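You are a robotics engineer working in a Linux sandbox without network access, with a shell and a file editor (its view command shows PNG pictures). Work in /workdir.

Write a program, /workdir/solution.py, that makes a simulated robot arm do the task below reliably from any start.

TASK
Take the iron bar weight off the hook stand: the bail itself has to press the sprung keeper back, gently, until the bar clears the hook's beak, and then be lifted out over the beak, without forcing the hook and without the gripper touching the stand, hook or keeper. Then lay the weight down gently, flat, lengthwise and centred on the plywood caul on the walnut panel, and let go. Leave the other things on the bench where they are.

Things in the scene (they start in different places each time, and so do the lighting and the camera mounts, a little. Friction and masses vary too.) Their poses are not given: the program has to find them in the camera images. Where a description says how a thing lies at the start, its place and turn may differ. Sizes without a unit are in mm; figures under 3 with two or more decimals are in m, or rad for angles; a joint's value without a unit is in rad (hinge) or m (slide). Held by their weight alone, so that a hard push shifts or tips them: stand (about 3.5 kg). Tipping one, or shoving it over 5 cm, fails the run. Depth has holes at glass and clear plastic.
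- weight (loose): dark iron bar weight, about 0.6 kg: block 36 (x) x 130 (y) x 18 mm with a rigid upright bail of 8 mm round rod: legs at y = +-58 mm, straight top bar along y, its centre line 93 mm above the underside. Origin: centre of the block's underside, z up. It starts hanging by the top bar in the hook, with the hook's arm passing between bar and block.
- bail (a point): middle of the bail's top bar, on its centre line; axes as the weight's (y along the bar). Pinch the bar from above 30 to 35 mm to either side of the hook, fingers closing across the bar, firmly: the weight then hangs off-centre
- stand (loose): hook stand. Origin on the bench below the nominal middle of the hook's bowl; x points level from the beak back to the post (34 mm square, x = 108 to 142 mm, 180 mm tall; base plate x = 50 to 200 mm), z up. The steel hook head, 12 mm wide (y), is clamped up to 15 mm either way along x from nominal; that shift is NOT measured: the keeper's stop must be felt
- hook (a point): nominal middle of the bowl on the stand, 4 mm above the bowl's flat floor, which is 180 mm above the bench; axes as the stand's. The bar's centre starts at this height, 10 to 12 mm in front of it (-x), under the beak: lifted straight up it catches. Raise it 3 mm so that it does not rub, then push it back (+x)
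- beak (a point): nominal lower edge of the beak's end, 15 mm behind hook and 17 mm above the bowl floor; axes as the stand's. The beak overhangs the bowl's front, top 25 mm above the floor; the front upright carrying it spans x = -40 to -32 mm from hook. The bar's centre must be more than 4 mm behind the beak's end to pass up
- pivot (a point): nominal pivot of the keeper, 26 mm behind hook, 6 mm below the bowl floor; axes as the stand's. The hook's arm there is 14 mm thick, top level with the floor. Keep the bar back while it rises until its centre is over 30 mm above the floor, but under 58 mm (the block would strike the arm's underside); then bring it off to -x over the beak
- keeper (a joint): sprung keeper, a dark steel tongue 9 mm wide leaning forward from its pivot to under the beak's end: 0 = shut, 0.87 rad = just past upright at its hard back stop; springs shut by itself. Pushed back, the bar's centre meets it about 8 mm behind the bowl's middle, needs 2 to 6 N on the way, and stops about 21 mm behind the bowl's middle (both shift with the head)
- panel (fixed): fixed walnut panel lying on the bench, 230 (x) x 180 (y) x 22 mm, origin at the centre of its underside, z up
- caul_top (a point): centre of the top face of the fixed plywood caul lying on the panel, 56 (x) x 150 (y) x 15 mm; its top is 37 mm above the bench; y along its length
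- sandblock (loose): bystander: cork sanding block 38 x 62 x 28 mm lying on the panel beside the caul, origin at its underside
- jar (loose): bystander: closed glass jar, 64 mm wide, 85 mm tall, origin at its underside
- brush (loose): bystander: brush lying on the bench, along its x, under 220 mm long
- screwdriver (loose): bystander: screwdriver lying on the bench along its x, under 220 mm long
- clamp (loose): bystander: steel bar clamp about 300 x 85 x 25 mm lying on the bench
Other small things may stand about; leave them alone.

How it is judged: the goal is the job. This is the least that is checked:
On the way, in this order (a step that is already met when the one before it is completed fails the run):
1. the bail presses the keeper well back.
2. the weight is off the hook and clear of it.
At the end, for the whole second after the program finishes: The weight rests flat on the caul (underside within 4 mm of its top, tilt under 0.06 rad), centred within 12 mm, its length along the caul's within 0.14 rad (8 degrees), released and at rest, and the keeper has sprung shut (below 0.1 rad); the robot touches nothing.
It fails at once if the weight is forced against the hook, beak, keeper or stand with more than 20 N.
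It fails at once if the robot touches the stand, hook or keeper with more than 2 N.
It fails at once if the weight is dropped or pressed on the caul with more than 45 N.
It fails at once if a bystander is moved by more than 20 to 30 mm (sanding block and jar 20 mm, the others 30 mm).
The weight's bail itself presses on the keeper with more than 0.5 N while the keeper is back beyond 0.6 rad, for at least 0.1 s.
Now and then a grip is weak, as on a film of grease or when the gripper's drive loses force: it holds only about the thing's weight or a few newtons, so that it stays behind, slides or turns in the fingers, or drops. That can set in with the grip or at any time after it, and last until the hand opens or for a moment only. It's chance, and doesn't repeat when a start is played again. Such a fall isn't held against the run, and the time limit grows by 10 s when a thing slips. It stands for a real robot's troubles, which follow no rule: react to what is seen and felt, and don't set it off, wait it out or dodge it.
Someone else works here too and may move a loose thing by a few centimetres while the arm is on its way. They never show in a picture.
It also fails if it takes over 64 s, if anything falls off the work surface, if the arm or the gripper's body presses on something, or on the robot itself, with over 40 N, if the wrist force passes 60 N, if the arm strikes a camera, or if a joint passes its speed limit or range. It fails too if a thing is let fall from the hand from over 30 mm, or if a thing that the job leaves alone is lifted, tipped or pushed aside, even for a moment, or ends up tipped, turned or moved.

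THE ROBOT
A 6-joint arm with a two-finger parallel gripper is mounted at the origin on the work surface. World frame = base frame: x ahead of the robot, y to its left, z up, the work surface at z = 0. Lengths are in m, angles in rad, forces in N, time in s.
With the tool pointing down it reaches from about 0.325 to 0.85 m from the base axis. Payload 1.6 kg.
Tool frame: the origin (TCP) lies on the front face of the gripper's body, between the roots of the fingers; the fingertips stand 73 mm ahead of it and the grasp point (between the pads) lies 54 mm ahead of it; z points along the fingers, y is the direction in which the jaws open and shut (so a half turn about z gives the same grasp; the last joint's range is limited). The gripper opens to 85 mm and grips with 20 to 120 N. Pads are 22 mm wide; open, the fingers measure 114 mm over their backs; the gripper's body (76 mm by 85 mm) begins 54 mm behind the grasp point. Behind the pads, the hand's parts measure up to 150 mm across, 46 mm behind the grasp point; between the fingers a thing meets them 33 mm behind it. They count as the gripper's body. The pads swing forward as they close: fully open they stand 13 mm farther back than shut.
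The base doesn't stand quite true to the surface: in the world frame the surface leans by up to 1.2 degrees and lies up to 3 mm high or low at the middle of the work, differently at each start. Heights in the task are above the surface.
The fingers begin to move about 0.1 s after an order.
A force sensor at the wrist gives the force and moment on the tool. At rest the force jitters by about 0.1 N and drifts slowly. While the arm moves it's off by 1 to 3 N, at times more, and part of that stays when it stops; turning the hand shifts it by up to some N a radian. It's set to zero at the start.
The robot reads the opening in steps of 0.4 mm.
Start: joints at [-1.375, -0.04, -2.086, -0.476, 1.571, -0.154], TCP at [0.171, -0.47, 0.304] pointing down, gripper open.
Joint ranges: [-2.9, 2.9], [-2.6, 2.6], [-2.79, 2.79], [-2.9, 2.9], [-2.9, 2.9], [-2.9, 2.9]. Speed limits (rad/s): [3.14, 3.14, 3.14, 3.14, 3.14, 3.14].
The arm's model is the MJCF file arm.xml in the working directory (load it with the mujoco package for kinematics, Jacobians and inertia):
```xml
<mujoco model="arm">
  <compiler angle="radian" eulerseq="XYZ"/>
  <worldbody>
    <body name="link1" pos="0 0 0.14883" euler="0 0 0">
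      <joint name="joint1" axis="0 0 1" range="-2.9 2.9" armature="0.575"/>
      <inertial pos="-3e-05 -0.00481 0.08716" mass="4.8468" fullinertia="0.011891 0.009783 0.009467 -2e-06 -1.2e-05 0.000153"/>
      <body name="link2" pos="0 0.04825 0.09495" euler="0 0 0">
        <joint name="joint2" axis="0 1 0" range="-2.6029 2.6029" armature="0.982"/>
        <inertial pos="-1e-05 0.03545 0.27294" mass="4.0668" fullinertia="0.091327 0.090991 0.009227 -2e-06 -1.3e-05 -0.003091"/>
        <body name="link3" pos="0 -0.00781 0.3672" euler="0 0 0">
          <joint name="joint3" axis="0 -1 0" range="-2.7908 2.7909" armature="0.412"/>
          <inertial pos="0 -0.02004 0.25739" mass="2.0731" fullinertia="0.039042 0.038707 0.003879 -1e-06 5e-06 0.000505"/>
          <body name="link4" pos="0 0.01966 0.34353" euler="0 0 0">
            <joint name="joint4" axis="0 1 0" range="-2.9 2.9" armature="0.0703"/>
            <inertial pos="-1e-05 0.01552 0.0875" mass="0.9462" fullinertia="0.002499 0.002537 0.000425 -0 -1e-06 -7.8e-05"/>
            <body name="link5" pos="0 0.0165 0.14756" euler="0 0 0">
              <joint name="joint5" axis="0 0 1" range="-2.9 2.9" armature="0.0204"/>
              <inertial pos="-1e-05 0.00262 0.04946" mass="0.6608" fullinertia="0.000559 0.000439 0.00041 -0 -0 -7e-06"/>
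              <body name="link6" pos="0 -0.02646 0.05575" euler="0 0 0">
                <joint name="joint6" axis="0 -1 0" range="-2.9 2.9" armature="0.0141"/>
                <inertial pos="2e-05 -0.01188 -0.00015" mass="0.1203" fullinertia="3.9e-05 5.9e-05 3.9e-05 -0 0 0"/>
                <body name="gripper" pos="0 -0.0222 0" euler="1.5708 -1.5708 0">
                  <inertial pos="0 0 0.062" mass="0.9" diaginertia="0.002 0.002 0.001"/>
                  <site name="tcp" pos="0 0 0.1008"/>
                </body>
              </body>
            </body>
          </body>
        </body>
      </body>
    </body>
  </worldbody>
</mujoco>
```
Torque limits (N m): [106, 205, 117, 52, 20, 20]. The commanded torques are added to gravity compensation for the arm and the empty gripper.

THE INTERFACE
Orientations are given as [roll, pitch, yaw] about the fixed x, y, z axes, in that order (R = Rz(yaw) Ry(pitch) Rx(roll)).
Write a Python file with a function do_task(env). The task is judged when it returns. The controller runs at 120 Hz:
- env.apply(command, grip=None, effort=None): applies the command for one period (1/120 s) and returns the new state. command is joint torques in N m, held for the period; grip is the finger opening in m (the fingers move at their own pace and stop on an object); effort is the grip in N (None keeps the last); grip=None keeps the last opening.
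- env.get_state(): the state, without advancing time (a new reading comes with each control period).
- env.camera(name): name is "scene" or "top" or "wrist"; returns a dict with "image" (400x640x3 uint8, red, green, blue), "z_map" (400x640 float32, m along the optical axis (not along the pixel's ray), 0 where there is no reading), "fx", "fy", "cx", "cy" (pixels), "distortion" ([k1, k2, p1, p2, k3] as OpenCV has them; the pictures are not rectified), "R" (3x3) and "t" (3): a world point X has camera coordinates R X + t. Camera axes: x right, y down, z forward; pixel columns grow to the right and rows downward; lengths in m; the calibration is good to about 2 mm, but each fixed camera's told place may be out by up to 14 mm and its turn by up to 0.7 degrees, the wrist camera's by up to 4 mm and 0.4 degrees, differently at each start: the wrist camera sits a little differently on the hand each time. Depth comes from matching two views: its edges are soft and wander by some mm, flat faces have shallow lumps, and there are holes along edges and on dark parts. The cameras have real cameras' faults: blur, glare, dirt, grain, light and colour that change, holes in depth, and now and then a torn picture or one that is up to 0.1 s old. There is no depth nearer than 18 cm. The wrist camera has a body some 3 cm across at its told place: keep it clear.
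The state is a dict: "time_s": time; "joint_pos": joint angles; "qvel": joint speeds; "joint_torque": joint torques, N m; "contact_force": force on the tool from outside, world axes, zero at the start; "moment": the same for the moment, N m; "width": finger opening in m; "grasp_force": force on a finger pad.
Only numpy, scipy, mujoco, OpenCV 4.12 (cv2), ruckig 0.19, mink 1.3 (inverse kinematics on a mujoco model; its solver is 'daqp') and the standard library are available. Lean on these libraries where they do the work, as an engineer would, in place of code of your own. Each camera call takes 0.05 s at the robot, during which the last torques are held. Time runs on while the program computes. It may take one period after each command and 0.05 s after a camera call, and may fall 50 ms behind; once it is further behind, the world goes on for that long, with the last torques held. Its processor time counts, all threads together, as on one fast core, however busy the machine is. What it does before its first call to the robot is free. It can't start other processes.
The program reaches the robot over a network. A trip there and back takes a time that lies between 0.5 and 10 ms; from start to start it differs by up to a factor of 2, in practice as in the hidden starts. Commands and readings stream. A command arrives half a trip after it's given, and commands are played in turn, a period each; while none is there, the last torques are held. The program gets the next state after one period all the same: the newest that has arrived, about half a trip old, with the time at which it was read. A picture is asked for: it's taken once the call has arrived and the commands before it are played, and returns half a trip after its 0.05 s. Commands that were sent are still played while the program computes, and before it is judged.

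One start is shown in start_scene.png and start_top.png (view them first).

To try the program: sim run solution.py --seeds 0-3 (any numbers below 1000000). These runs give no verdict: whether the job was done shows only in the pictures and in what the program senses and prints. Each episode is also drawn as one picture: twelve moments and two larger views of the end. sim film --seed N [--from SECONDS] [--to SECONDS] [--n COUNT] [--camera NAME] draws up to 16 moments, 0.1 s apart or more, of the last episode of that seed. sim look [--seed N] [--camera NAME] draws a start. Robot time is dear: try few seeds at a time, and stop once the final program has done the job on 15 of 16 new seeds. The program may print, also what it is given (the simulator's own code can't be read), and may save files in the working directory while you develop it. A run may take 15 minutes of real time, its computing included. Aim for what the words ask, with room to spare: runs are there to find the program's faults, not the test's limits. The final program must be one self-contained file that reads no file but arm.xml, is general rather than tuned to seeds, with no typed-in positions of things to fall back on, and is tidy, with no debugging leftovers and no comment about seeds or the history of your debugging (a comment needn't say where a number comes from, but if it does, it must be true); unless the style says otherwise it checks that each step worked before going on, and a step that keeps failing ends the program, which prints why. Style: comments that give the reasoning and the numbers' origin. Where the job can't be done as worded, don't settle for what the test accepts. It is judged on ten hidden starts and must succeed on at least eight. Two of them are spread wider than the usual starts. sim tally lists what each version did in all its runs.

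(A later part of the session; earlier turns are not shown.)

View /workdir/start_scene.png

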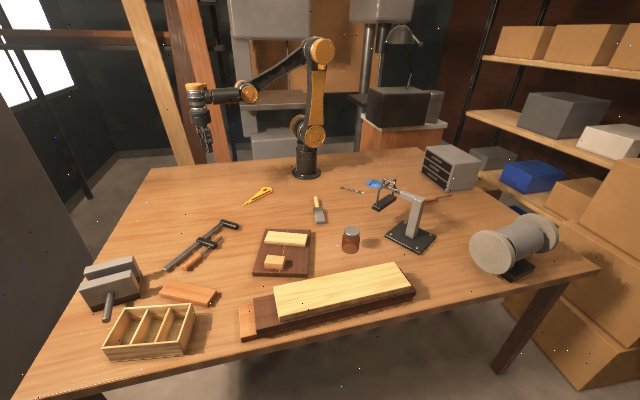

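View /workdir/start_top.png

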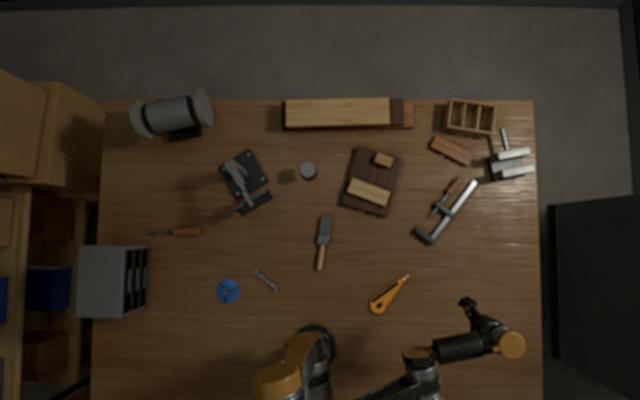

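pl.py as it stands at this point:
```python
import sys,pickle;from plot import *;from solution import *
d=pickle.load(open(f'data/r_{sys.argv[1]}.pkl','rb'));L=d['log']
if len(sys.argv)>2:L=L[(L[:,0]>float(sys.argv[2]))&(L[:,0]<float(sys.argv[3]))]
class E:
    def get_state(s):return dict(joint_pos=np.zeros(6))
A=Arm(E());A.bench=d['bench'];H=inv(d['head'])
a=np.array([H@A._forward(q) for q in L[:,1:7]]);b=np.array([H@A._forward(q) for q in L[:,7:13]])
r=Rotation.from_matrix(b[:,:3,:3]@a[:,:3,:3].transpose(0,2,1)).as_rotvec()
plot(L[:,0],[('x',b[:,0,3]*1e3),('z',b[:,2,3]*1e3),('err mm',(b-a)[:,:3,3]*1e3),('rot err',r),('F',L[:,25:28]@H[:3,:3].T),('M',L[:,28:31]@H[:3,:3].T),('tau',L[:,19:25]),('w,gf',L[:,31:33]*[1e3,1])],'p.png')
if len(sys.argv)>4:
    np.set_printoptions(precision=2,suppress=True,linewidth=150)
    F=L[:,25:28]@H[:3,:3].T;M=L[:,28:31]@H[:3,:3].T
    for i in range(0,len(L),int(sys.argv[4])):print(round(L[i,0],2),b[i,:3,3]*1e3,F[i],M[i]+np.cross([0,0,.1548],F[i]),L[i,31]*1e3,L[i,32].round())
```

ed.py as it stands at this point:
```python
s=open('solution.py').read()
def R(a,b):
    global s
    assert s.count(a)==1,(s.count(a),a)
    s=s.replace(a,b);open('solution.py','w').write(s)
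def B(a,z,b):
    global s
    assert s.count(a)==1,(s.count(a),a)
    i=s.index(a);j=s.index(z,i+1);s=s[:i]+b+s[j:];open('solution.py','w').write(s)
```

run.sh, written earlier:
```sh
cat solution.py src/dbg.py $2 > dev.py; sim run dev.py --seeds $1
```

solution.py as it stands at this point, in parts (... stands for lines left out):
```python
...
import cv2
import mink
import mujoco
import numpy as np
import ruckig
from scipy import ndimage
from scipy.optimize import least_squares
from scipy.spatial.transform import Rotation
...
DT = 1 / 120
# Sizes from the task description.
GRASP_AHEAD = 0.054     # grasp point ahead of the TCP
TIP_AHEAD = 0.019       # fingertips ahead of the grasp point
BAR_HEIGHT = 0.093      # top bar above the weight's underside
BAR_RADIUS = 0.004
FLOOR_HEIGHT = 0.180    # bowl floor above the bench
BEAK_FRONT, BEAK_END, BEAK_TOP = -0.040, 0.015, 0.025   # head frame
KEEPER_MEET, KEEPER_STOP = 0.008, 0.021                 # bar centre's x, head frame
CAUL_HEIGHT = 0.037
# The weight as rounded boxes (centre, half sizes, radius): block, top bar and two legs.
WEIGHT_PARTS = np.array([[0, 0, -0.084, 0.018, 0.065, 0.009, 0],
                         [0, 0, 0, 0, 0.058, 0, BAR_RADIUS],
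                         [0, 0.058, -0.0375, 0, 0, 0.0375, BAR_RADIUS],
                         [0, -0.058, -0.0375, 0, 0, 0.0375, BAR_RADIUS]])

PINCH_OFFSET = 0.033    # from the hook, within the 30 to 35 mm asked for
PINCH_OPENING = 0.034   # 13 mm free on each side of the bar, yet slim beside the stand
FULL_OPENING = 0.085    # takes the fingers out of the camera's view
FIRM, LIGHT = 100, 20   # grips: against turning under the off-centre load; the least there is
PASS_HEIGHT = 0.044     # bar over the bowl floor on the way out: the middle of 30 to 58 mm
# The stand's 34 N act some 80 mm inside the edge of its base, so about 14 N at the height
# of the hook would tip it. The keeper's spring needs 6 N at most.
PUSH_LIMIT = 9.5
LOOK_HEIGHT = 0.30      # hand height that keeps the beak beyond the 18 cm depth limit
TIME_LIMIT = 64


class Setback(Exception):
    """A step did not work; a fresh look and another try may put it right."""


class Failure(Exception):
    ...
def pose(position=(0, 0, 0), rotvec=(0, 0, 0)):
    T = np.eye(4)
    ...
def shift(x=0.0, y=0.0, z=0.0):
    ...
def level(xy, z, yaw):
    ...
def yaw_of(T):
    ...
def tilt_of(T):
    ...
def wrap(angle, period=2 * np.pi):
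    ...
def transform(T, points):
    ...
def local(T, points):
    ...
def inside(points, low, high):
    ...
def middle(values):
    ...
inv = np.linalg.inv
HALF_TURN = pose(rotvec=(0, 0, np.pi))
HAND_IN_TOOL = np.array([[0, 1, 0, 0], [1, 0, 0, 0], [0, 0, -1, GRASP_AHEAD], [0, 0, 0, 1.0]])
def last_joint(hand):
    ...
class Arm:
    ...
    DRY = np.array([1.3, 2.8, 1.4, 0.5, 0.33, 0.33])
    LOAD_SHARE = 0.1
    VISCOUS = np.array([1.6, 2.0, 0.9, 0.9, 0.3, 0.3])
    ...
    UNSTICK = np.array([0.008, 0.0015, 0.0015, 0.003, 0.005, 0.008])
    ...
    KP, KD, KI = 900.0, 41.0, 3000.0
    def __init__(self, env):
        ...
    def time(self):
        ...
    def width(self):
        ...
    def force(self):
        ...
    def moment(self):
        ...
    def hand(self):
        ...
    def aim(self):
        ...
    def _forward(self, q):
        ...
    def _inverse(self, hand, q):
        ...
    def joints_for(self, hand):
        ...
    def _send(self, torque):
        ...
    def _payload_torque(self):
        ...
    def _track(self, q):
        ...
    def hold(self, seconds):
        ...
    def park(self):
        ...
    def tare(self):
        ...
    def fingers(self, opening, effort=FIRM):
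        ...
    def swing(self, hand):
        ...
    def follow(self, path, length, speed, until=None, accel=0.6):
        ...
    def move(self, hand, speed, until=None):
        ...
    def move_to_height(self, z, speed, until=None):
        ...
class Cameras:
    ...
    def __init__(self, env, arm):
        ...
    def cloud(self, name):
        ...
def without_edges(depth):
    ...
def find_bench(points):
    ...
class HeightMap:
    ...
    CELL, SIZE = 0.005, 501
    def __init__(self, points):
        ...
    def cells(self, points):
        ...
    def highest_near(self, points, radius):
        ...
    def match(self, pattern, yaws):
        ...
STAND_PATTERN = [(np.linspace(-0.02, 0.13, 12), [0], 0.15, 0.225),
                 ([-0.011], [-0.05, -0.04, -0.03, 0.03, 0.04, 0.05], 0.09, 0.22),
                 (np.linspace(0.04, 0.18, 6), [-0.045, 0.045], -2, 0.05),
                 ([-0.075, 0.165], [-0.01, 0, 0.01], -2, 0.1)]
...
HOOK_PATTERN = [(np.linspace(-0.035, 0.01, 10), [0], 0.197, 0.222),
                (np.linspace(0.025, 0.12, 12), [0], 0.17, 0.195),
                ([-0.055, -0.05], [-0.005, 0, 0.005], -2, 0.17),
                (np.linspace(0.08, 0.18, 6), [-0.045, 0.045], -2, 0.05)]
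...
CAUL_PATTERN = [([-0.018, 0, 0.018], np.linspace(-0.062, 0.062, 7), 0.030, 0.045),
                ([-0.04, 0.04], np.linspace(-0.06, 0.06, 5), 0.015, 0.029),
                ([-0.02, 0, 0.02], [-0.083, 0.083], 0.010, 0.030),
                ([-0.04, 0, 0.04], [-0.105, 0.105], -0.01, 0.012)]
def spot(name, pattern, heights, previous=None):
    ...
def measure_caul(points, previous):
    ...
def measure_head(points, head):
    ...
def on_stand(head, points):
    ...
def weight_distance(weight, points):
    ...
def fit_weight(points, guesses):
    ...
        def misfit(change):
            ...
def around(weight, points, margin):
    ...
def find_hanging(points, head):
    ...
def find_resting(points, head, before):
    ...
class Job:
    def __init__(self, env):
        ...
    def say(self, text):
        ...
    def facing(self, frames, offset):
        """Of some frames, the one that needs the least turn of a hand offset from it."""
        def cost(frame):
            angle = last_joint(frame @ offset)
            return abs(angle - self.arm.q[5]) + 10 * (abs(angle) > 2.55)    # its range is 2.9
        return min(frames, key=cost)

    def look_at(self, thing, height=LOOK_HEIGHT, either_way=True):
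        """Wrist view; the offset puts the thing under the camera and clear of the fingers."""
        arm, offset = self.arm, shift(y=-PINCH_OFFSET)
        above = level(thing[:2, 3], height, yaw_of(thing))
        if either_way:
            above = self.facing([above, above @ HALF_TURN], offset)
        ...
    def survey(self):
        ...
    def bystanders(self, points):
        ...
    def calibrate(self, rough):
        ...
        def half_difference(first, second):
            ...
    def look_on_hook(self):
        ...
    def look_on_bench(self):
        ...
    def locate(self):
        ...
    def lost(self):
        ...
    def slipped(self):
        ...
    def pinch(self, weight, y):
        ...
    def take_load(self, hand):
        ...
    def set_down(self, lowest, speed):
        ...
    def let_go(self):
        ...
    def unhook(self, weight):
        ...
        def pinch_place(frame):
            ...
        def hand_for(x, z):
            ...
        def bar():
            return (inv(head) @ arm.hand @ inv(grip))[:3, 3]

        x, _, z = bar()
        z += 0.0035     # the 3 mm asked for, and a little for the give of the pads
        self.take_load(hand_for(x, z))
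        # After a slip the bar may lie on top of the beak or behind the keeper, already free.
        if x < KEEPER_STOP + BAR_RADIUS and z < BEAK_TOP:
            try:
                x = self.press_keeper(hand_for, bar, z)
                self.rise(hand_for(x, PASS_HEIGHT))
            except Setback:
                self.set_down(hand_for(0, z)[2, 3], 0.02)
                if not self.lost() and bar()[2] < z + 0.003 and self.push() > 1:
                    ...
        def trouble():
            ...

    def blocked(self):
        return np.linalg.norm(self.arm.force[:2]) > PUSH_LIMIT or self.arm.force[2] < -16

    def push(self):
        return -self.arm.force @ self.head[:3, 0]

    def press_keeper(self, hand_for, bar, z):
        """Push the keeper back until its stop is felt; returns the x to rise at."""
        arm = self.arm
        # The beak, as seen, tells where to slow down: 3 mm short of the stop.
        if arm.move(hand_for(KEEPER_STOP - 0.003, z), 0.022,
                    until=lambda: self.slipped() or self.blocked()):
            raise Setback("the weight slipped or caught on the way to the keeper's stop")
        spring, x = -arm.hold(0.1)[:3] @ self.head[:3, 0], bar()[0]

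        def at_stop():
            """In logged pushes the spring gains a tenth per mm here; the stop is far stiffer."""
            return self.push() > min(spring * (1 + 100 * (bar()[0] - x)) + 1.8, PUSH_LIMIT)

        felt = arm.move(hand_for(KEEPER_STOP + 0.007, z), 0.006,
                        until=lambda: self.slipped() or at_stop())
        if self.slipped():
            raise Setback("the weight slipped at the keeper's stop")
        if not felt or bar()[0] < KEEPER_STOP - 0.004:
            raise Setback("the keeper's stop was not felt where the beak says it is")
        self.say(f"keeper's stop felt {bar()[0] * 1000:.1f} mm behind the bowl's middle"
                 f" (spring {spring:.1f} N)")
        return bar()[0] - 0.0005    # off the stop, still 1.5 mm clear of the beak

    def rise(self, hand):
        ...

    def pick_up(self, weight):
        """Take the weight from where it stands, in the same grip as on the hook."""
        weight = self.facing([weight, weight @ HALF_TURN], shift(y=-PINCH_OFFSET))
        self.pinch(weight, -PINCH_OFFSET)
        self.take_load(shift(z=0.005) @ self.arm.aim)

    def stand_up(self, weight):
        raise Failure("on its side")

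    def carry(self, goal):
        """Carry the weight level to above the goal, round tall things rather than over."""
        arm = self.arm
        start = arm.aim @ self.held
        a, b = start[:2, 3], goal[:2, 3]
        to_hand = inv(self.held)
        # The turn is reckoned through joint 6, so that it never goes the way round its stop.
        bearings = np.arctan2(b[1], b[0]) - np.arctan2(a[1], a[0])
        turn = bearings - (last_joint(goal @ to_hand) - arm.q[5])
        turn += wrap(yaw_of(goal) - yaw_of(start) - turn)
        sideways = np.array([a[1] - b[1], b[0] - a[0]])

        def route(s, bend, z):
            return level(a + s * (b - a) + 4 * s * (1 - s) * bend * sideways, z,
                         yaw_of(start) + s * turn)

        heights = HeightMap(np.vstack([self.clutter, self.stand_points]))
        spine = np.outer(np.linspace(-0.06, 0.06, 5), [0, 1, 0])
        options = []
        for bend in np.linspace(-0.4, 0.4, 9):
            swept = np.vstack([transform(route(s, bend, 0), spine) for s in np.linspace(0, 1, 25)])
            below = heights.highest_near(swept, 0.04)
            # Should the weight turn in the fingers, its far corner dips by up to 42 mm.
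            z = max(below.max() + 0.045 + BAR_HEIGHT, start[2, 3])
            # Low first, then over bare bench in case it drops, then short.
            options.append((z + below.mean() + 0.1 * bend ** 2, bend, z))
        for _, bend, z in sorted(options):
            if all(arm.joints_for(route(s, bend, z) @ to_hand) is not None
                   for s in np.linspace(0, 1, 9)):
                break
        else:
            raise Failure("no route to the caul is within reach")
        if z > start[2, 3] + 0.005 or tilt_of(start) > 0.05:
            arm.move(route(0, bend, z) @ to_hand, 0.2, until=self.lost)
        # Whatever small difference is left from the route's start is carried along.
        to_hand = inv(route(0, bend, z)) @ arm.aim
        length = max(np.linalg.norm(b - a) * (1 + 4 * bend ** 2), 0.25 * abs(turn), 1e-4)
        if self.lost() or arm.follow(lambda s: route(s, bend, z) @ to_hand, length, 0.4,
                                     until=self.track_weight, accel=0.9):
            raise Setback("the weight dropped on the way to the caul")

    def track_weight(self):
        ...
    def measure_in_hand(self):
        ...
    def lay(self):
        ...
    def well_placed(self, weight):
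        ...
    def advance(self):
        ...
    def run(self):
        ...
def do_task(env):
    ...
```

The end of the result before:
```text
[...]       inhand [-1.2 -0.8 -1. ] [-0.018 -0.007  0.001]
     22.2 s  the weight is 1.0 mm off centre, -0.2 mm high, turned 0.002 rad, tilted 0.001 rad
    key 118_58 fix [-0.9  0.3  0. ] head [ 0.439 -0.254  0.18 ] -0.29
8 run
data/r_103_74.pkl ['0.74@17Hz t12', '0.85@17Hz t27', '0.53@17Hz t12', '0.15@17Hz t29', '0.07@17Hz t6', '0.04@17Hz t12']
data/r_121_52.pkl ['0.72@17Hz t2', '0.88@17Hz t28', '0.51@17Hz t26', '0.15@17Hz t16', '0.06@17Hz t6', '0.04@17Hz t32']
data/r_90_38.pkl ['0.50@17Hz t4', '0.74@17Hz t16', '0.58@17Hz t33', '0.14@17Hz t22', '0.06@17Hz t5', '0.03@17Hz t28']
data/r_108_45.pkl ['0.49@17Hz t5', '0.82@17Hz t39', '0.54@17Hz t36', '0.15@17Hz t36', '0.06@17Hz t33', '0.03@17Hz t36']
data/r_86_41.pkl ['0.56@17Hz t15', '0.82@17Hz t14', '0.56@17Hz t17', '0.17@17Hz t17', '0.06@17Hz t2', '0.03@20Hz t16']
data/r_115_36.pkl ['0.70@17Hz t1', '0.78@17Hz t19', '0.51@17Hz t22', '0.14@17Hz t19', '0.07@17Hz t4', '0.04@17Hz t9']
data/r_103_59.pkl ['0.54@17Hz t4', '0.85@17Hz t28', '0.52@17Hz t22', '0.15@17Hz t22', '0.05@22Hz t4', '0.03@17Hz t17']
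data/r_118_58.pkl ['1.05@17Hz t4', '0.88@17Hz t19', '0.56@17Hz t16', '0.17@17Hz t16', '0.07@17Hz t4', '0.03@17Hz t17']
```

```bash
cd /workdir; python pl.py 121_52 11.8 14.4 6;python pl.py 90_38 12.4 14.4 8;  python pl.py 108_45 9 42
```

View /workdir/p.png

```text
11.81 [ 11.57 -33.36   7.39] [-4.21  0.04 -7.2 ] [-0.15  0.05  0.13] 4.5360000000000005 98.0
11.86 [ 11.58 -33.36   7.38] [-4.17  0.04 -7.2 ] [-0.15  0.05  0.12] 4.5360000000000005 98.0
11.91 [ 11.7  -33.37   7.32] [-4.43 -0.07 -6.9 ] [-0.15  0.06  0.13] 4.5360000000000005 98.0
11.96 [ 11.99 -33.39   7.27] [-4.34 -0.12 -6.93] [-0.14  0.09  0.13] 4.5360000000000005 98.0
12.01 [ 12.32 -33.41   7.31] [-4.33 -0.25 -6.45] [-0.12  0.1   0.14] 4.5360000000000005 98.0
12.06 [ 12.58 -33.38   7.23] [-4.58 -0.36 -6.67] [-0.1   0.09  0.15] 4.5360000000000005 98.0
12.11 [ 12.92 -33.4    7.3 ] [-4.93  0.05 -6.72] [-0.14  0.06  0.15] 4.5360000000000005 98.0
12.16 [ 13.26 -33.4    7.38] [-5.02  0.17 -6.6 ] [-0.16  0.06  0.15] 4.5360000000000005 98.0
12.21 [ 13.56 -33.4    7.36] [-5.04 -0.05 -6.26] [-0.12  0.08  0.15] 4.5360000000000005 98.0
12.26 [ 13.85 -33.42   7.36] [-4.93 -0.17 -6.22] [-0.1   0.12  0.16] 4.5360000000000005 98.0
12.31 [ 14.15 -33.42   7.34] [-5.04 -0.01 -5.91] [-0.12  0.12  0.16] 4.5360000000000005 98.0
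12.36 [ 14.43 -33.44   7.3 ] [-5.19  0.13 -5.63] [-0.14  0.11  0.16] 4.5360000000000005 98.0
12.41 [ 14.72 -33.43   7.3 ] [-5.36  0.19 -5.54] [-0.16  0.11  0.17] 4.5360000000000005 98.0
12.46 [ 15.01 -33.44   7.29] [-5.56  0.12 -5.36] [-0.14  0.09  0.17] 4.5360000000000005 98.0
12.51 [ 15.28 -33.44   7.26] [-5.92  0.04 -5.23] [-0.12  0.1   0.18] 4.5360000000000005 98.0
12.56 [ 15.37 -33.45   7.12] [-6.87 -0.18 -4.87] [-0.09  0.15  0.22] 4.5360000000000005 98.0
12.61 [ 15.54 -33.45   6.99] [-7.24 -0.06 -4.98] [-0.09  0.17  0.23] 4.5360000000000005 98.0
12.66 [ 15.91 -33.46   7.05] [-6.8   0.05 -5.37] [-0.12  0.15  0.22] 4.5360000000000005 98.0
12.71 [ 16.31 -33.45   7.14] [-6.29 -0.11 -5.56] [-0.12  0.15  0.21] 4.5360000000000005 98.0
12.76 [ 16.62 -33.46   7.15] [-6.33 -0.31 -5.96] [-0.09  0.14  0.2 ] 4.5360000000000005 98.0
12.81 [ 16.89 -33.45   7.15] [-6.71 -0.26 -6.1 ] [-0.1   0.12  0.2 ] 4.5360000000000005 98.0
12.86 [ 17.22 -33.47   7.21] [-6.55 -0.22 -6.11] [-0.11  0.13  0.2 ] 4.5360000000000005 98.0
12.91 [ 17.52 -33.46   7.18] [-6.53 -0.26 -5.92] [-0.11  0.13  0.2 ] 4.5360000000000005 98.0
12.96 [ 17.8  -33.44   7.15] [-6.51 -0.22 -5.82] [-0.12  0.15  0.21] 4.5360000000000005 98.0
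13.01 [ 18.08 -33.46   7.15] [-6.56 -0.2  -5.79] [-0.11  0.14  0.2 ] 4.5360000000000005 98.0
13.06 [ 18.38 -33.46   7.14] [-6.6  -0.09 -5.87] [-0.12  0.13  0.2 ] 4.5360000000000005 98.0
13.11 [ 18.69 -33.46   7.16] [-6.63 -0.04 -5.89] [-0.13  0.12  0.21] 4.5360000000000005 98.0
13.16 [ 18.99 -33.45   7.15] [-6.74 -0.25 -5.78] [-0.11  0.1   0.21] 4.5360000000000005 98.0
13.21 [ 19.28 -33.45   7.15] [-6.72 -0.51 -5.74] [-0.07  0.1   0.2 ] 4.5360000000000005 98.0
13.26 [ 19.57 -33.47   7.13] [-6.57 -0.58 -5.84] [-0.05  0.13  0.2 ] 4.5360000000000005 98.0
13.31 [ 19.89 -33.46   7.17] [-6.51 -0.39 -5.82] [-0.07  0.14  0.2 ] 4.5360000000000005 98.0
13.36 [ 20.18 -33.45   7.14] [-6.56 -0.36 -5.97] [-0.08  0.13  0.2 ] 4.5360000000000005 98.0
13.41 [ 20.5  -33.47   7.18] [-6.77 -0.29 -6.12] [-0.09  0.1   0.2 ] 4.5360000000000005 98.0
13.46 [ 20.8  -33.46   7.18] [-6.74 -0.13 -6.1 ] [-0.13  0.09  0.2 ] 4.5360000000000005 98.0
13.51 [ 21.1  -33.48   7.18] [-6.69 -0.09 -6.33] [-0.13  0.1   0.19] 4.5360000000000005 98.0
13.56 [ 21.37 -33.46   7.24] [-6.16  0.06 -6.34] [-0.16  0.12  0.2 ] 4.5360000000000005 98.0
13.61 [ 21.39 -33.47   7.24] [-5.75  0.05 -6.39] [-0.14  0.11  0.18] 4.5360000000000005 98.0
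13.66 [ 21.38 -33.48   7.23] [-5.65  0.06 -6.56] [-0.13  0.1   0.17] 4.5360000000000005 98.0
13.71 [ 21.29 -33.46   7.31] [-5.06 -0.2  -6.92] [-0.13  0.1   0.16] 4.5360000000000005 98.0
13.76 [ 20.21 -33.31   7.39] [-4.11 -0.4  -7.23] [-0.2   0.11  0.14] 4.5360000000000005 98.0
13.81 [ 18.59 -33.16   7.32] [-3.92 -0.22 -7.54] [-0.2   0.1   0.13] 4.5360000000000005 98.0
13.86 [ 17.14 -33.1    7.37] [-3.53 -0.05 -8.09] [-0.2   0.09  0.11] 4.5360000000000005 98.0
13.91 [ 15.81 -33.17   7.58] [-2.9  -0.21 -7.92] [-0.18  0.07  0.1 ] 4.5360000000000005 98.0
13.96 [ 14.44 -33.23   7.68] [-2.37 -0.3  -8.09] [-0.17  0.08  0.08] 4.5360000000000005 98.0
14.01 [ 13.03 -33.28   7.75] [-2.08 -0.08 -7.97] [-0.2   0.05  0.07] 4.5360000000000005 98.0
14.06 [ 11.57 -33.3    7.78] [-1.75  0.02 -7.79] [-0.21  0.03  0.06] 4.5360000000000005 98.0
14.11 [ 10.04 -33.31   7.77] [-1.72  0.28 -7.71] [-0.25 -0.    0.05] 4.5360000000000005 98.0
14.16 [  8.54 -33.32   7.75] [-1.33  0.11 -7.77] [-0.22  0.02  0.04] 4.5360000000000005 98.0
14.21 [  7.04 -33.33   7.8 ] [-1.17 -0.17 -7.85] [-0.17  0.    0.03] 4.5360000000000005 98.0
14.26 [  5.53 -33.34   7.81] [-1.16 -0.19 -7.93] [-0.18 -0.02  0.03] 4.5360000000000005 98.0
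14.31 [  4.08 -33.38   7.89] [-0.75 -0.03 -7.75] [-0.19 -0.02  0.01] 4.5360000000000005 98.0
14.36 [  2.71 -33.39   8.09] [ 0.54  0.1  -6.56] [-0.17  0.05  0.01] 4.5360000000000005 98.0
12.41 [ 13.37 -32.38   7.41] [-4.73 -0.3  -4.92] [-0.16  0.09  0.15] 4.914 98.0
12.48 [ 13.7  -32.35   7.38] [-5.09 -0.28 -4.8 ] [-0.14  0.06  0.16] 4.914 98.0
12.54 [ 14.08 -32.34   7.37] [-5.13 -0.45 -4.7 ] [-0.12  0.08  0.16] 4.914 98.0
12.61 [ 14.49 -32.33   7.39] [-5.27 -0.29 -4.52] [-0.16  0.08  0.17] 4.914 98.0
12.68 [ 14.88 -32.31   7.41] [-5.13 -0.33 -4.61] [-0.16  0.12  0.18] 4.914 98.0
12.74 [ 15.18 -32.32   7.35] [-5.84 -0.4  -4.  ] [-0.16  0.14  0.2 ] 4.914 98.0
12.81 [ 15.31 -32.27   7.18] [-6.78 -0.27 -3.71] [-0.16  0.15  0.22] 4.914 98.0
12.88 [ 15.46 -32.22   7.04] [-7.44 -0.29 -3.63] [-0.13  0.17  0.24] 4.914 98.0
12.94 [ 15.94 -32.19   7.09] [-6.77  0.03 -3.81] [-0.14  0.17  0.23] 4.914 98.0
13.01 [ 16.44 -32.22   7.12] [-6.48  0.29 -4.2 ] [-0.16  0.14  0.22] 4.914 98.0
13.08 [ 16.83 -32.21   7.17] [-6.79  0.25 -4.64] [-0.18  0.13  0.22] 4.914 98.0
13.14 [ 17.23 -32.2    7.18] [-6.9   0.22 -4.79] [-0.18  0.11  0.21] 4.914 98.0
13.21 [ 17.65 -32.2    7.21] [-6.95  0.17 -4.76] [-0.18  0.09  0.21] 4.914 98.0
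13.28 [ 18.02 -32.19   7.18] [-6.77  0.14 -4.82] [-0.16  0.13  0.22] 4.914 98.0
13.34 [ 18.45 -32.2    7.21] [-6.66  0.07 -4.85] [-0.15  0.13  0.21] 4.914 98.0
13.41 [ 18.85 -32.19   7.22] [-6.77  0.12 -4.84] [-0.16  0.1   0.22] 4.914 98.0
13.48 [ 19.24 -32.19   7.21] [-6.6   0.01 -4.9 ] [-0.15  0.15  0.22] 4.914 98.0
13.54 [ 19.64 -32.18   7.22] [-6.67  0.14 -4.74] [-0.17  0.13  0.22] 4.914 98.0
13.61 [ 20.03 -32.17   7.2 ] [-6.63  0.03 -4.76] [-0.15  0.14  0.22] 4.914 98.0
13.68 [ 20.45 -32.19   7.2 ] [-6.74  0.04 -4.78] [-0.16  0.1   0.22] 4.914 98.0
13.74 [ 20.72 -32.21   7.22] [-6.24  0.14 -5.05] [-0.16  0.1   0.2 ] 4.914 98.0
13.81 [ 20.71 -32.19   7.23] [-5.94  0.1  -5.07] [-0.16  0.09  0.19] 4.914 98.0
13.88 [ 20.67 -32.22   7.3 ] [-5.48  0.45 -5.43] [-0.17  0.1   0.18] 4.914 98.0
13.94 [ 19.44 -32.48   7.45] [-4.3   0.64 -5.83] [-0.2   0.08  0.15] 4.914 98.0
14.01 [ 17.36 -32.73   7.36] [-4.28  0.42 -6.74] [-0.21  0.    0.12] 4.914 98.0
14.08 [ 15.51 -32.79   7.49] [-3.4  -0.35 -7.3 ] [-0.18  0.02  0.11] 4.914 98.0
14.14 [ 13.72 -32.77   7.64] [-2.31 -0.04 -6.83] [-0.19  0.07  0.09] 4.914 98.0
14.21 [ 11.83 -32.78   7.65] [-1.87 -0.21 -7.23] [-0.18  0.06  0.08] 4.914 98.0
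14.28 [ 10.02 -32.76   7.81] [-1.52  0.18 -7.17] [-0.24  0.05  0.06] 4.914 98.0
14.34 [  8.   -32.78   7.75] [-1.32  0.55 -6.54] [-0.27  0.02  0.05] 4.914 98.0
```

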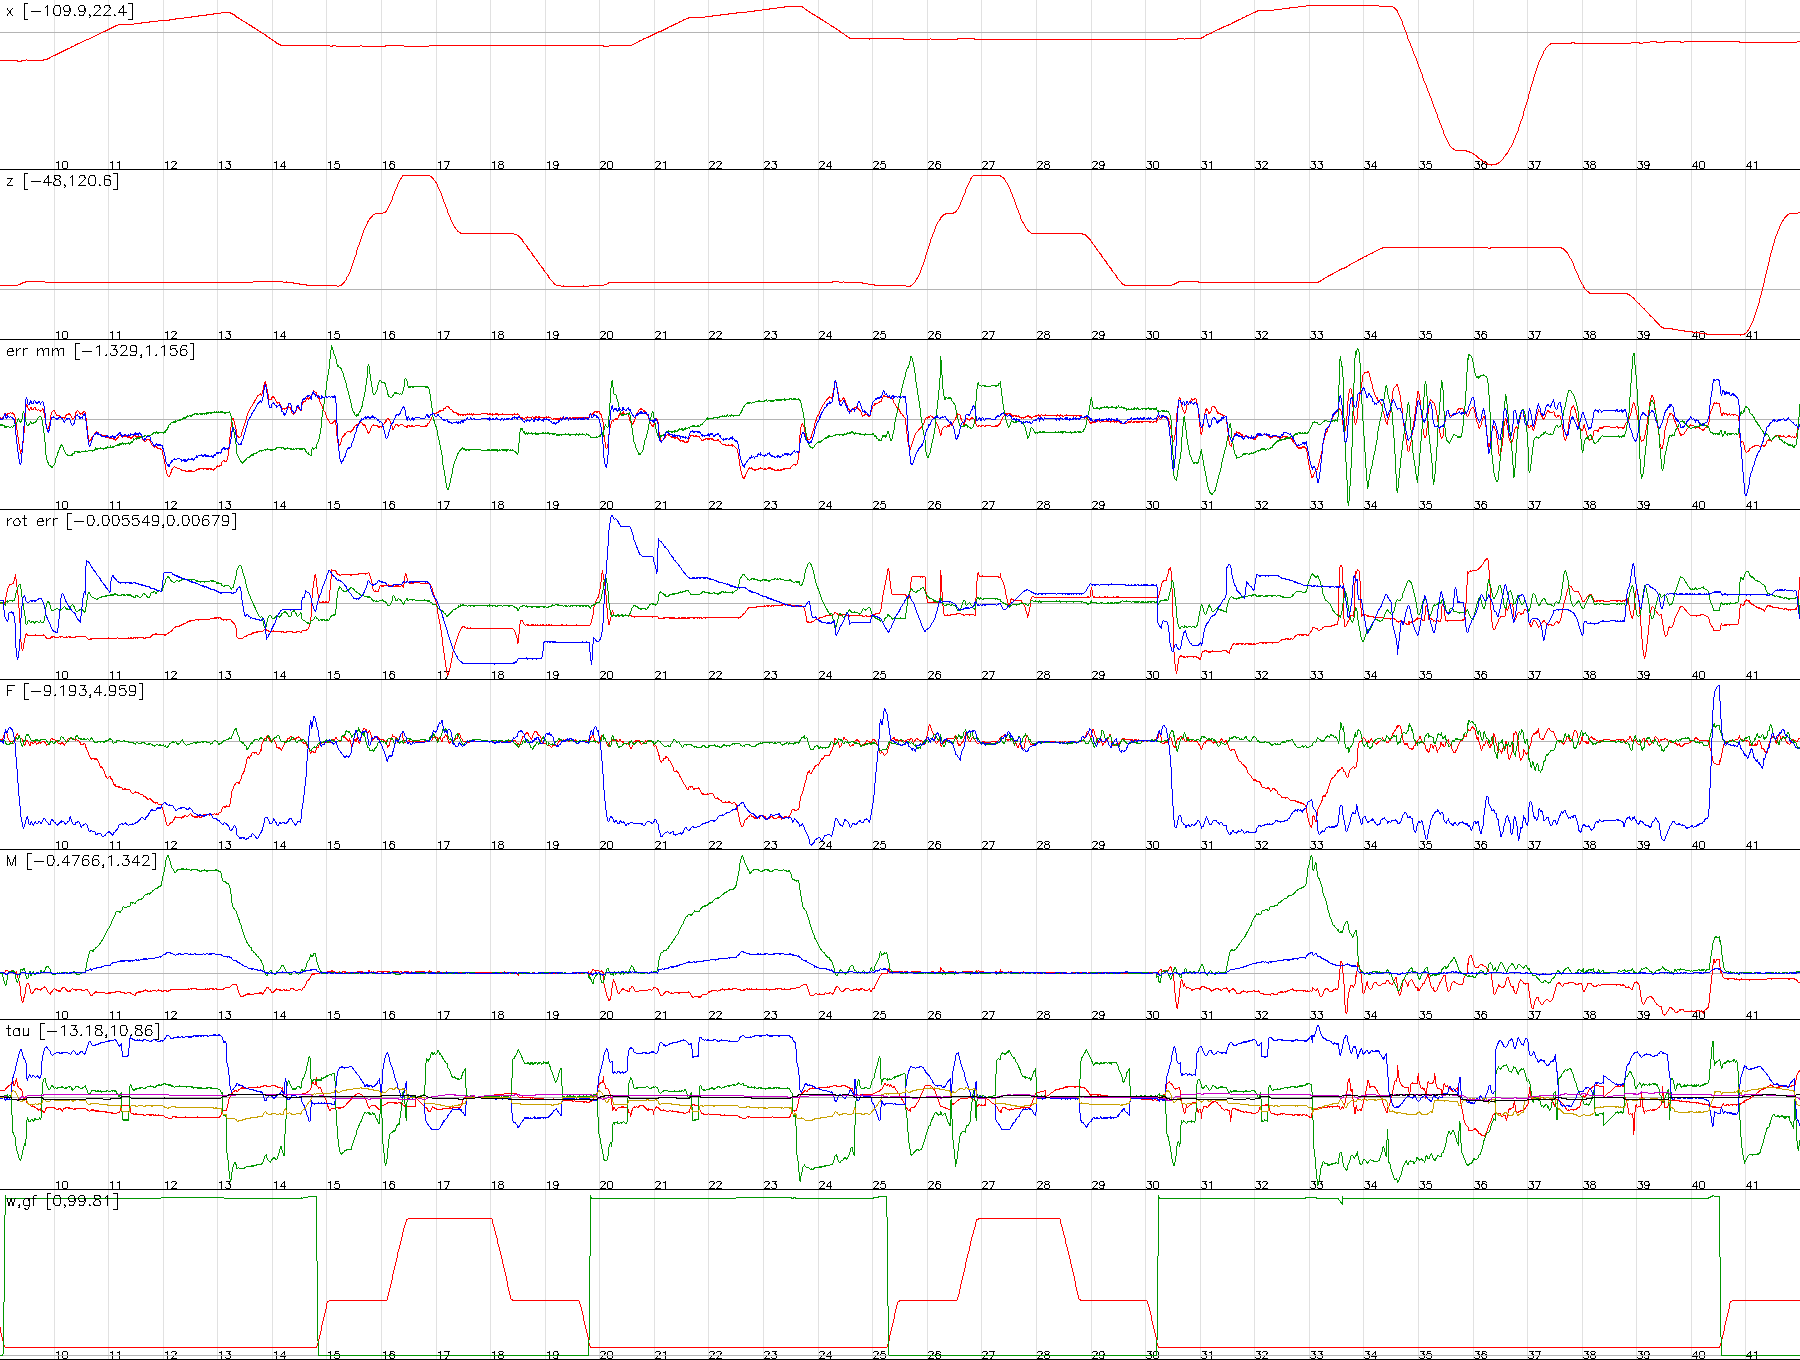

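```bash
cd /workdir; cat > a6.py <<'E'
import pickle,glob,os,sys;from solution import *
np.set_printoptions(precision=1,suppress=True,linewidth=220)
class E:
    def get_state(s):return dict(joint_pos=np.zeros(6))
A=Arm(E())
for f in sorted(glob.glob('data/r_*'),key=os.path.getmtime)[-int(sys.argv[1]):]:
    d=pickle.load(open(f,'rb'));L=d['log'];A.bench=d['bench'];H=inv(d['head'])
    a=np.array([(H@A._forward(q))[0,3] for q in L[:,1:7]]);b=np.array([(H@A._forward(q))[0,3] for q in L[:,7:13]])
    p=(L[:,28:31]@H[:3,:3].T)[:,1]/.155
    lab,n=ndimage.label(abs(np.diff(a)*120-.0055)<.001)
    for k in range(1,n+1):
        i=np.flatnonzero(lab==k)
        if len(i)<25 or p[i[0]]<2:continue
        i=i[:130][::4];print(f[7:-4],p[i].max().round(1),(p[i]-p[i-12]-400*(b[i]-b[i-12])))
E
python a6.py 13
```

```text
99_55 8.2 [ 0.1  0.2 -0.  -0.1 -0.1  0.  -0.   0.   0.1  0.  -0.  -0.1 -0.  -0.1 -0.  -0.   0.1 -0.  -0.  -0.1  0.  -0.   0.4  1.   1.6  1.8]
111_43 8.6 [ 0.1  0.2  0.1 -0.1 -0.1 -0.   0.   0.   0.  -0.   0.  -0.   0.1  0.1  0.   0.  -0.  -0.   0.   0.  -0.   0.   0.9  1.5  1.9  1.5]
80_55 8.0 [ 0.2  0.1  0.1 -0.  -0.   0.   0.1  0.1  0.1 -0.   0.   0.1  0.  -0.1 -0.  -0.   0.  -0.  -0.   0.  -0.   0.   0.8  1.7]
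86_34 8.5 [ 0.2  0.2  0.1 -0.1 -0.1 -0.   0.   0.1  0.   0.   0.1  0.1  0.  -0.  -0.1 -0.  -0.  -0.   0.2  0.9  1.6  1.9]
96_56 8.5 [ 0.2  0.2  0.1 -0.  -0.   0.1  0.   0.1  0.   0.  -0.  -0.  -0.   0.  -0.  -0.1 -0.1 -0.1  0.   0.   0.7  1.2  1.7  1.7]
103_74 7.9 [ 0.1  0.1 -0.  -0.1 -0.1  0.1  0.1  0.1 -0.  -0.   0.1  0.   0.   0.   0.   0.1  0.   0.1  0.  -0.1 -0.  -0.1 -0.1 -0.2 -0.   0.7  1.3  1.8]
121_52 8.3 [ 0.2  0.2  0.2  0.  -0.1 -0.   0.1  0.1  0.  -0.1 -0.  -0.   0.   0.  -0.   0.   0.   0.   0.   0.6  1.3  2.   1.2  0.1 -1.  -1.3 -1.  -0.4  0.1 -0.  -0.3 -0.4 -0.2]
121_52 8.3 [ 0.3  0.3  0.1 -0.1 -0.1  0.1  0.1  0.   0.   0.1  0.  -0.  -0.   0.   0.1  0.1  0.  -0.   0.   0.6  1.3  1.9]
90_38 8.4 [ 0.2  0.2 -0.  -0.1 -0.1 -0.   0.1  0.1  0.1 -0.  -0.1 -0.1 -0.1  0.1  0.1 -0.  -0.1 -0.  -0.   0.   0.   0.8  1.2  1.8  1.5  1.1  0.1 -0.9 -1.2 -1.  -0.5 -0.2 -0. ]
90_38 8.5 [ 0.1  0.1 -0.1 -0.2 -0.1  0.1  0.1  0.   0.1  0.  -0.  -0.  -0.   0.1  0.   0.  -0.  -0.  -0.   0.7  1.3  1.9  1.7]
108_45 8.5 [ 0.3  0.3  0.1 -0.2 -0.1  0.   0.   0.   0.1  0.1  0.  -0.1  0.   0.1  0.1  0.1  0.   0.   0.7  1.3  2.   1.3  0.1 -1.1 -1.3 -1.  -0.4 -0.1 -0.  -0.2 -0.2 -0.2 -0.3]
108_45 8.6 [ 0.1  0.2  0.3 -0.  -0.1 -0.   0.   0.1  0.1  0.1 -0.  -0.1  0.1  0.1  0.1  0.   0.  -0.  -0.1 -0.   0.2  1.1  1.8  2.   0.8 -0.4 -1.2 -1.2 -0.9 -0.3  0.  -0.  -0.2]
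108_45 8.2 [ 0.1  0.1  0.1 -0.1 -0.2  0.   0.1  0.1  0.  -0.   0.   0.   0.  -0.   0.   0.1  0.1  0.1  0.  -0.   0.2  1.1  1.7]
86_41 8.4 [ 0.1  0.1  0.1 -0.  -0.  -0.  -0.  -0.1 -0.   0.   0.1  0.1  0.  -0.  -0.1 -0.1 -0.1 -0.   0.   0.   0.1  0.6  1.   1.6  1.6]
115_36 8.3 [ 0.2  0.2  0.1 -0.1 -0.   0.   0.1  0.1  0.1  0.  -0.1 -0.1  0.1  0.1  0.  -0.  -0.1 -0.   0.   0.   0.4  1.   1.8]
103_59 8.4 [ 0.1  0.2  0.1 -0.2 -0.1 -0.1  0.1 -0.1 -0.   0.   0.2  0.1 -0.1 -0.1  0.1  0.1  0.  -0.1 -0.1 -0.1 -0.   0.5  1.2  1.8  1.8]
118_58 8.3 [ 0.2  0.2  0.  -0.2 -0.1  0.   0.1 -0.  -0.  -0.   0.   0.  -0.   0.1  0.1 -0.  -0.1 -0.2 -0.   0.1  0.8  1.5  2. ]
```

```bash
cd /workdir; python - <<'E'
from ed import *
B("PASS_HEIGHT = ","LOOK_HEIGHT",'''# Heights of the bar's centre over the bowl floor. Pressing high up gives a longer lever on
# the keeper, and 10 mm still leaves 3 mm under the beak. The way out may be from 30 to 58 mm;
# more room is left below, as the weight can only sag.
PRESS_HEIGHT, PASS_HEIGHT = 0.010, 0.048
SENSOR_ABOVE = 0.1008 + GRASP_AHEAD     # force sensor over the grasp point, from arm.xml
''')
R("TIME_LIMIT = 64\n","")
R("KEEPER_MEET, KEEPER_STOP = 0.008, 0.021                 # bar centre's x, head frame","KEEPER_STOP = 0.021     # bar centre's x in the head frame with the keeper at its stop")
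R('''        return np.linalg.norm(self.arm.force[:2]) > PUSH_LIMIT or self.arm.force[2] < -16
''','''        """Whether the weight is caught: more than the keeper's 6 N, well under the 20 allowed."""
        force = self.arm.force
        return np.linalg.norm(force[:2]) > 8 or -force[2] > self.load + 8
''')
B("    def press_keeper(","    def rise(",'''    def press_keeper(self, hand_for, bar):
        """Push the keeper back until its stop is felt; returns the x to rise at."""
        arm = self.arm
        # The beak, as seen, tells where to slow down: 3 mm short of the stop.
        if arm.move(hand_for(KEEPER_STOP - 0.003, PRESS_HEIGHT), 0.022,
                    until=lambda: self.slipped() or self.blocked()):
            raise Setback("the weight slipped or caught on the way to the keeper's stop")
        excess = []

        def at_stop():
            """The stand was seen to slide at 6.5 N, little more than the spring needs, so the
            stop has to be told by its stiffness. The spring gains about 0.4 N per mm; beyond
            that, logged pushes rose by up to 0.3 N in 0.1 s, and by 1.8 N at the stop. The
            moment gives the push with less noise than the force does.
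            """
            excess.append(arm.moment @ self.head[:3, 1] / SENSOR_ABOVE - 400 * bar()[0])
            return len(excess) > 18 and excess[-1] - excess[-13] > 0.75

        felt = arm.move(hand_for(KEEPER_STOP + 0.004, PRESS_HEIGHT), 0.006,
                        until=lambda: self.slipped() or self.blocked() or at_stop())
        if self.slipped():
            raise Setback("the weight slipped at the keeper's stop")
        if not felt or bar()[0] < BEAK_END + BAR_RADIUS:
            raise Setback("the keeper's stop was not felt where the beak says it is")
        self.say(f"keeper's stop felt {bar()[0] * 1000:.1f} mm behind the bowl's middle,"
                 f" at {self.push():.1f} N")
        return bar()[0] - 0.0005    # off the stop, still 1.5 mm clear of the beak

''')
R("self.press_keeper(hand_for, bar, z)","self.press_keeper(hand_for, bar)")
R("bar()[2] < z + 0.003 and","bar()[2] < PRESS_HEIGHT + 0.002 and")
B("    def stand_up(","    def carry(",'''    def stand_up(self, weight):
        """Tip a weight that fell on its side back onto its underside, by its bar."""
        arm = self.arm
        if weight[2, 0] > 0:                # so that +x is the side it lies on
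            weight = weight @ HALF_TURN
        roll = np.arctan2(-weight[2, 0], weight[2, 2])
        over_bar = level(weight[:2, 3], weight[2, 3], yaw_of(weight))
        over_bar = self.facing([over_bar, over_bar @ HALF_TURN], np.eye(4))
        arm.opening = 0.022
        arm.move(shift(z=0.06) @ over_bar, 0.25)
        arm.move(shift(z=TIP_AHEAD + 0.008) @ over_bar, 0.1)
        arm.tare()
        # Only the fingertips can reach a bar that lies on the bench, so feel for the bench.
        # They then back off by what the pads swing forward as they close.
        if arm.move(over_bar, 0.012, until=lambda: arm.force[2] > 2.5):
            arm.move_to_height(arm.hand[2, 3] + 0.001, 0.02)
        arm.fingers(0, LIGHT)
        if self.lost():
            raise Setback("the fingertips missed the bar")
        start, axis = arm.aim, weight[:3, 1]
        edge = transform(weight, np.array([0.018, 0, -BAR_HEIGHT]))

        def path(s):
            """An arc about the block's edge. The hand leans along for the first 0.7 rad,
            since a bar that turns between the pads also rolls towards their tips."""
            hand = pose(rotvec=-axis * 0.7 * np.tanh(s * roll / 0.7)) @ start
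            hand[:3, 3] = transform(pose(edge, -axis * s * roll), start[:3, 3] - edge)
            return hand

        arm.follow(path, roll * BAR_HEIGHT, 0.09, until=lambda: np.linalg.norm(arm.force) > 15)
        self.let_go()
        arm.move(arm.aim @ shift(z=0.04), 0.1)
        self.weight = level(edge[:2], BAR_HEIGHT, yaw_of(weight))
        self.say("tipped the weight back up")

''')
E
cat > src/drop.py <<'E'

_FT=[None]
class _Env:
    def __init__(s,e):s.e=e;s.camera=e.camera;s.get_state=e.get_state;s.t=0
    def apply(s,c,grip=None,effort=None):
        on=_FT[0] is not None and _FT[0]<s.t<_FT[0]+DUR and grip==0
        r=s.e.apply(c,grip=GAP if on else grip,effort=effort);s.t=r['time_s'];return r
_l0=getattr(Job,WHERE)
def _l(self,*a):
    if _FT[0] is None:_FT[0]=self.arm.time+np.random.default_rng().uniform(*WHEN);print('  inject at',round(_FT[0],2))
    return _l0(self,*a)
setattr(Job,WHERE,_l)
_d1=do_task
def do_task(env):_d1(_Env(env))
E
echo 'WHERE="lay";WHEN=(0,1.8);GAP=.012;DUR=.25' > src/c1.py
sed -i 's/grep -v -e printed:/grep -v -e printed: -e carried/' run.sh
sh run.sh 8-11 "src/c1.py src/drop.py"
```

```text
seed 8: ran (40.86 s, 2.56 s of it while the program computed)
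  peaks : {'wrist_N': 9.41, 'joint_speed': 0.74}
     11.9 s  keeper's stop felt 21.4 mm behind the bowl's middle, at 5.5 N
     14.7 s  the weight is off the hook
      inject at 15.03
     15.7 s  setback: the weight dropped on the way to the caul
     18.6 s  the weight is 312.2 mm off centre, -26.3 mm high, turned 0.196 rad, tilted 0.171 rad
     20.0 s  setback: the weight has moved
     21.8 s  the weight is 310.9 mm off centre, -26.1 mm high, turned 0.198 rad, tilted 0.170 rad
     23.2 s  setback: the weight has moved
     25.0 s  the weight is 312.1 mm off centre, -26.2 mm high, turned 0.188 rad, tilted 0.171 rad
     26.5 s  setback: the weight has moved
     28.2 s  the weight is 312.0 mm off centre, -26.2 mm high, turned 0.192 rad, tilted 0.172 rad
     29.7 s  setback: the weight has moved
     31.4 s  the weight is 312.3 mm off centre, -26.3 mm high, turned 0.198 rad, tilted 0.172 rad
     33.0 s  setback: the weight has moved
     34.7 s  the weight is 312.3 mm off centre, -26.4 mm high, turned 0.205 rad, tilted 0.170 rad
     36.2 s  setback: the weight has moved
     38.0 s  the weight is 312.8 mm off centre, -26.4 mm high, turned 0.194 rad, tilted 0.171 rad
     39.4 s  setback: the weight has moved
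     39.4 s  giving up: too many tries
    key 108_45 fix [ 1.3 -0.6 -0. ] head [0.51  0.225 0.179] 0.06
seed 9: ran (29.66 s, 1.18 s of it while the program computed)
  peaks : {'wrist_N': 9.17, 'joint_speed': 0.74}
     12.4 s  keeper's stop felt 21.4 mm behind the bowl's middle, at 5.6 N
     15.1 s  the weight is off the hook
      inject at 16.57
     17.0 s  setback: the weight dropped on the way to the caul
     18.4 s  the weight is 8.6 mm off centre, -0.1 mm high, turned 0.002 rad, tilted 0.001 rad
      inhand [-1.2 -0.  -0.7] [-0.021  0.004  0.004]
     26.5 s  the weight is laid down
     28.0 s  the weight is 2.5 mm off centre, -0.1 mm high, turned 0.000 rad, tilted 0.003 rad
     28.0 s  done
    key 121_52 fix [-1.4 -1.3  0.3] head [ 0.572 -0.233  0.18 ] -0.17
seed 10: ran (47.9 s, 3.72 s of it while the program computed)
  peaks : {'wrist_N': 8.12, 'joint_speed': 0.74}
     12.9 s  keeper's stop felt 21.3 mm behind the bowl's middle, at 5.1 N
     15.7 s  the weight is off the hook
      inject at 16.65
     17.3 s  setback: the weight dropped on the way to the caul
     20.0 s  the weight is 121.3 mm off centre, -16.0 mm high, turned 0.228 rad, tilted 0.327 rad
     21.4 s  setback: the weight has moved
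     23.2 s  the weight is 121.8 mm off centre, -16.1 mm high, turned 0.232 rad, tilted 0.324 rad
     24.7 s  setback: what is in view does not look like the weight
     29.3 s  the weight is 120.9 mm off centre, -15.9 mm high, turned 0.225 rad, tilted 0.326 rad
     30.8 s  setback: what is in view does not look like the weight
     32.6 s  the weight is 121.1 mm off centre, -15.9 mm high, turned 0.222 rad, tilted 0.324 rad
     34.1 s  setback: what is in view does not look like the weight
     35.9 s  the weight is 121.8 mm off centre, 3.7 mm high, turned 0.218 rad, tilted 0.381 rad
     37.3 s  setback: what is in view does not look like the weight
     41.9 s  the weight is 121.0 mm off centre, -15.9 mm high, turned 0.220 rad, tilted 0.324 rad
     43.2 s  setback: what is in view does not look like the weight
     45.0 s  the weight is 121.5 mm off centre, -15.9 mm high, turned 0.228 rad, tilted 0.323 rad
     46.4 s  setback: what is in view does not look like the weight
     46.4 s  giving up: too many tries
    key 90_38 fix [ 2.7  0.7 -0.1] head [0.558 0.26  0.18 ] -0.46
seed 11: ran (32.03 s, 0.87 s of it while the program computed)
  peaks : {'wrist_N': 8.04, 'joint_speed': 0.74}
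     12.1 s  keeper's stop felt 21.7 mm behind the bowl's middle, at 5.4 N
     14.8 s  the weight is off the hook
      inject at 16.26
     16.9 s  setback: the weight dropped on the way to the caul
     19.8 s  the weight is 159.1 mm off centre, -37.2 mm high, turned 0.493 rad, tilted 0.002 rad
      inhand [-0.7  0.4 -1.4] [-0.023 -0.031 -0.005]
     28.8 s  the weight is laid down
     30.4 s  the weight is 0.8 mm off centre, -0.4 mm high, turned 0.006 rad, tilted 0.001 rad
     30.4 s  done
    key 103_59 fix [-1.   1.4  0. ] head [0.427 0.337 0.179] -0.08
seed 8 drawn, picture: /workdir/pics/film_32_8.png
seed 9 drawn, picture: /workdir/pics/film_32_9.png
seed 10 drawn, picture: /workdir/pics/film_32_10.png
seed 11 drawn, picture: /workdir/pics/film_32_11.png
4 run
```

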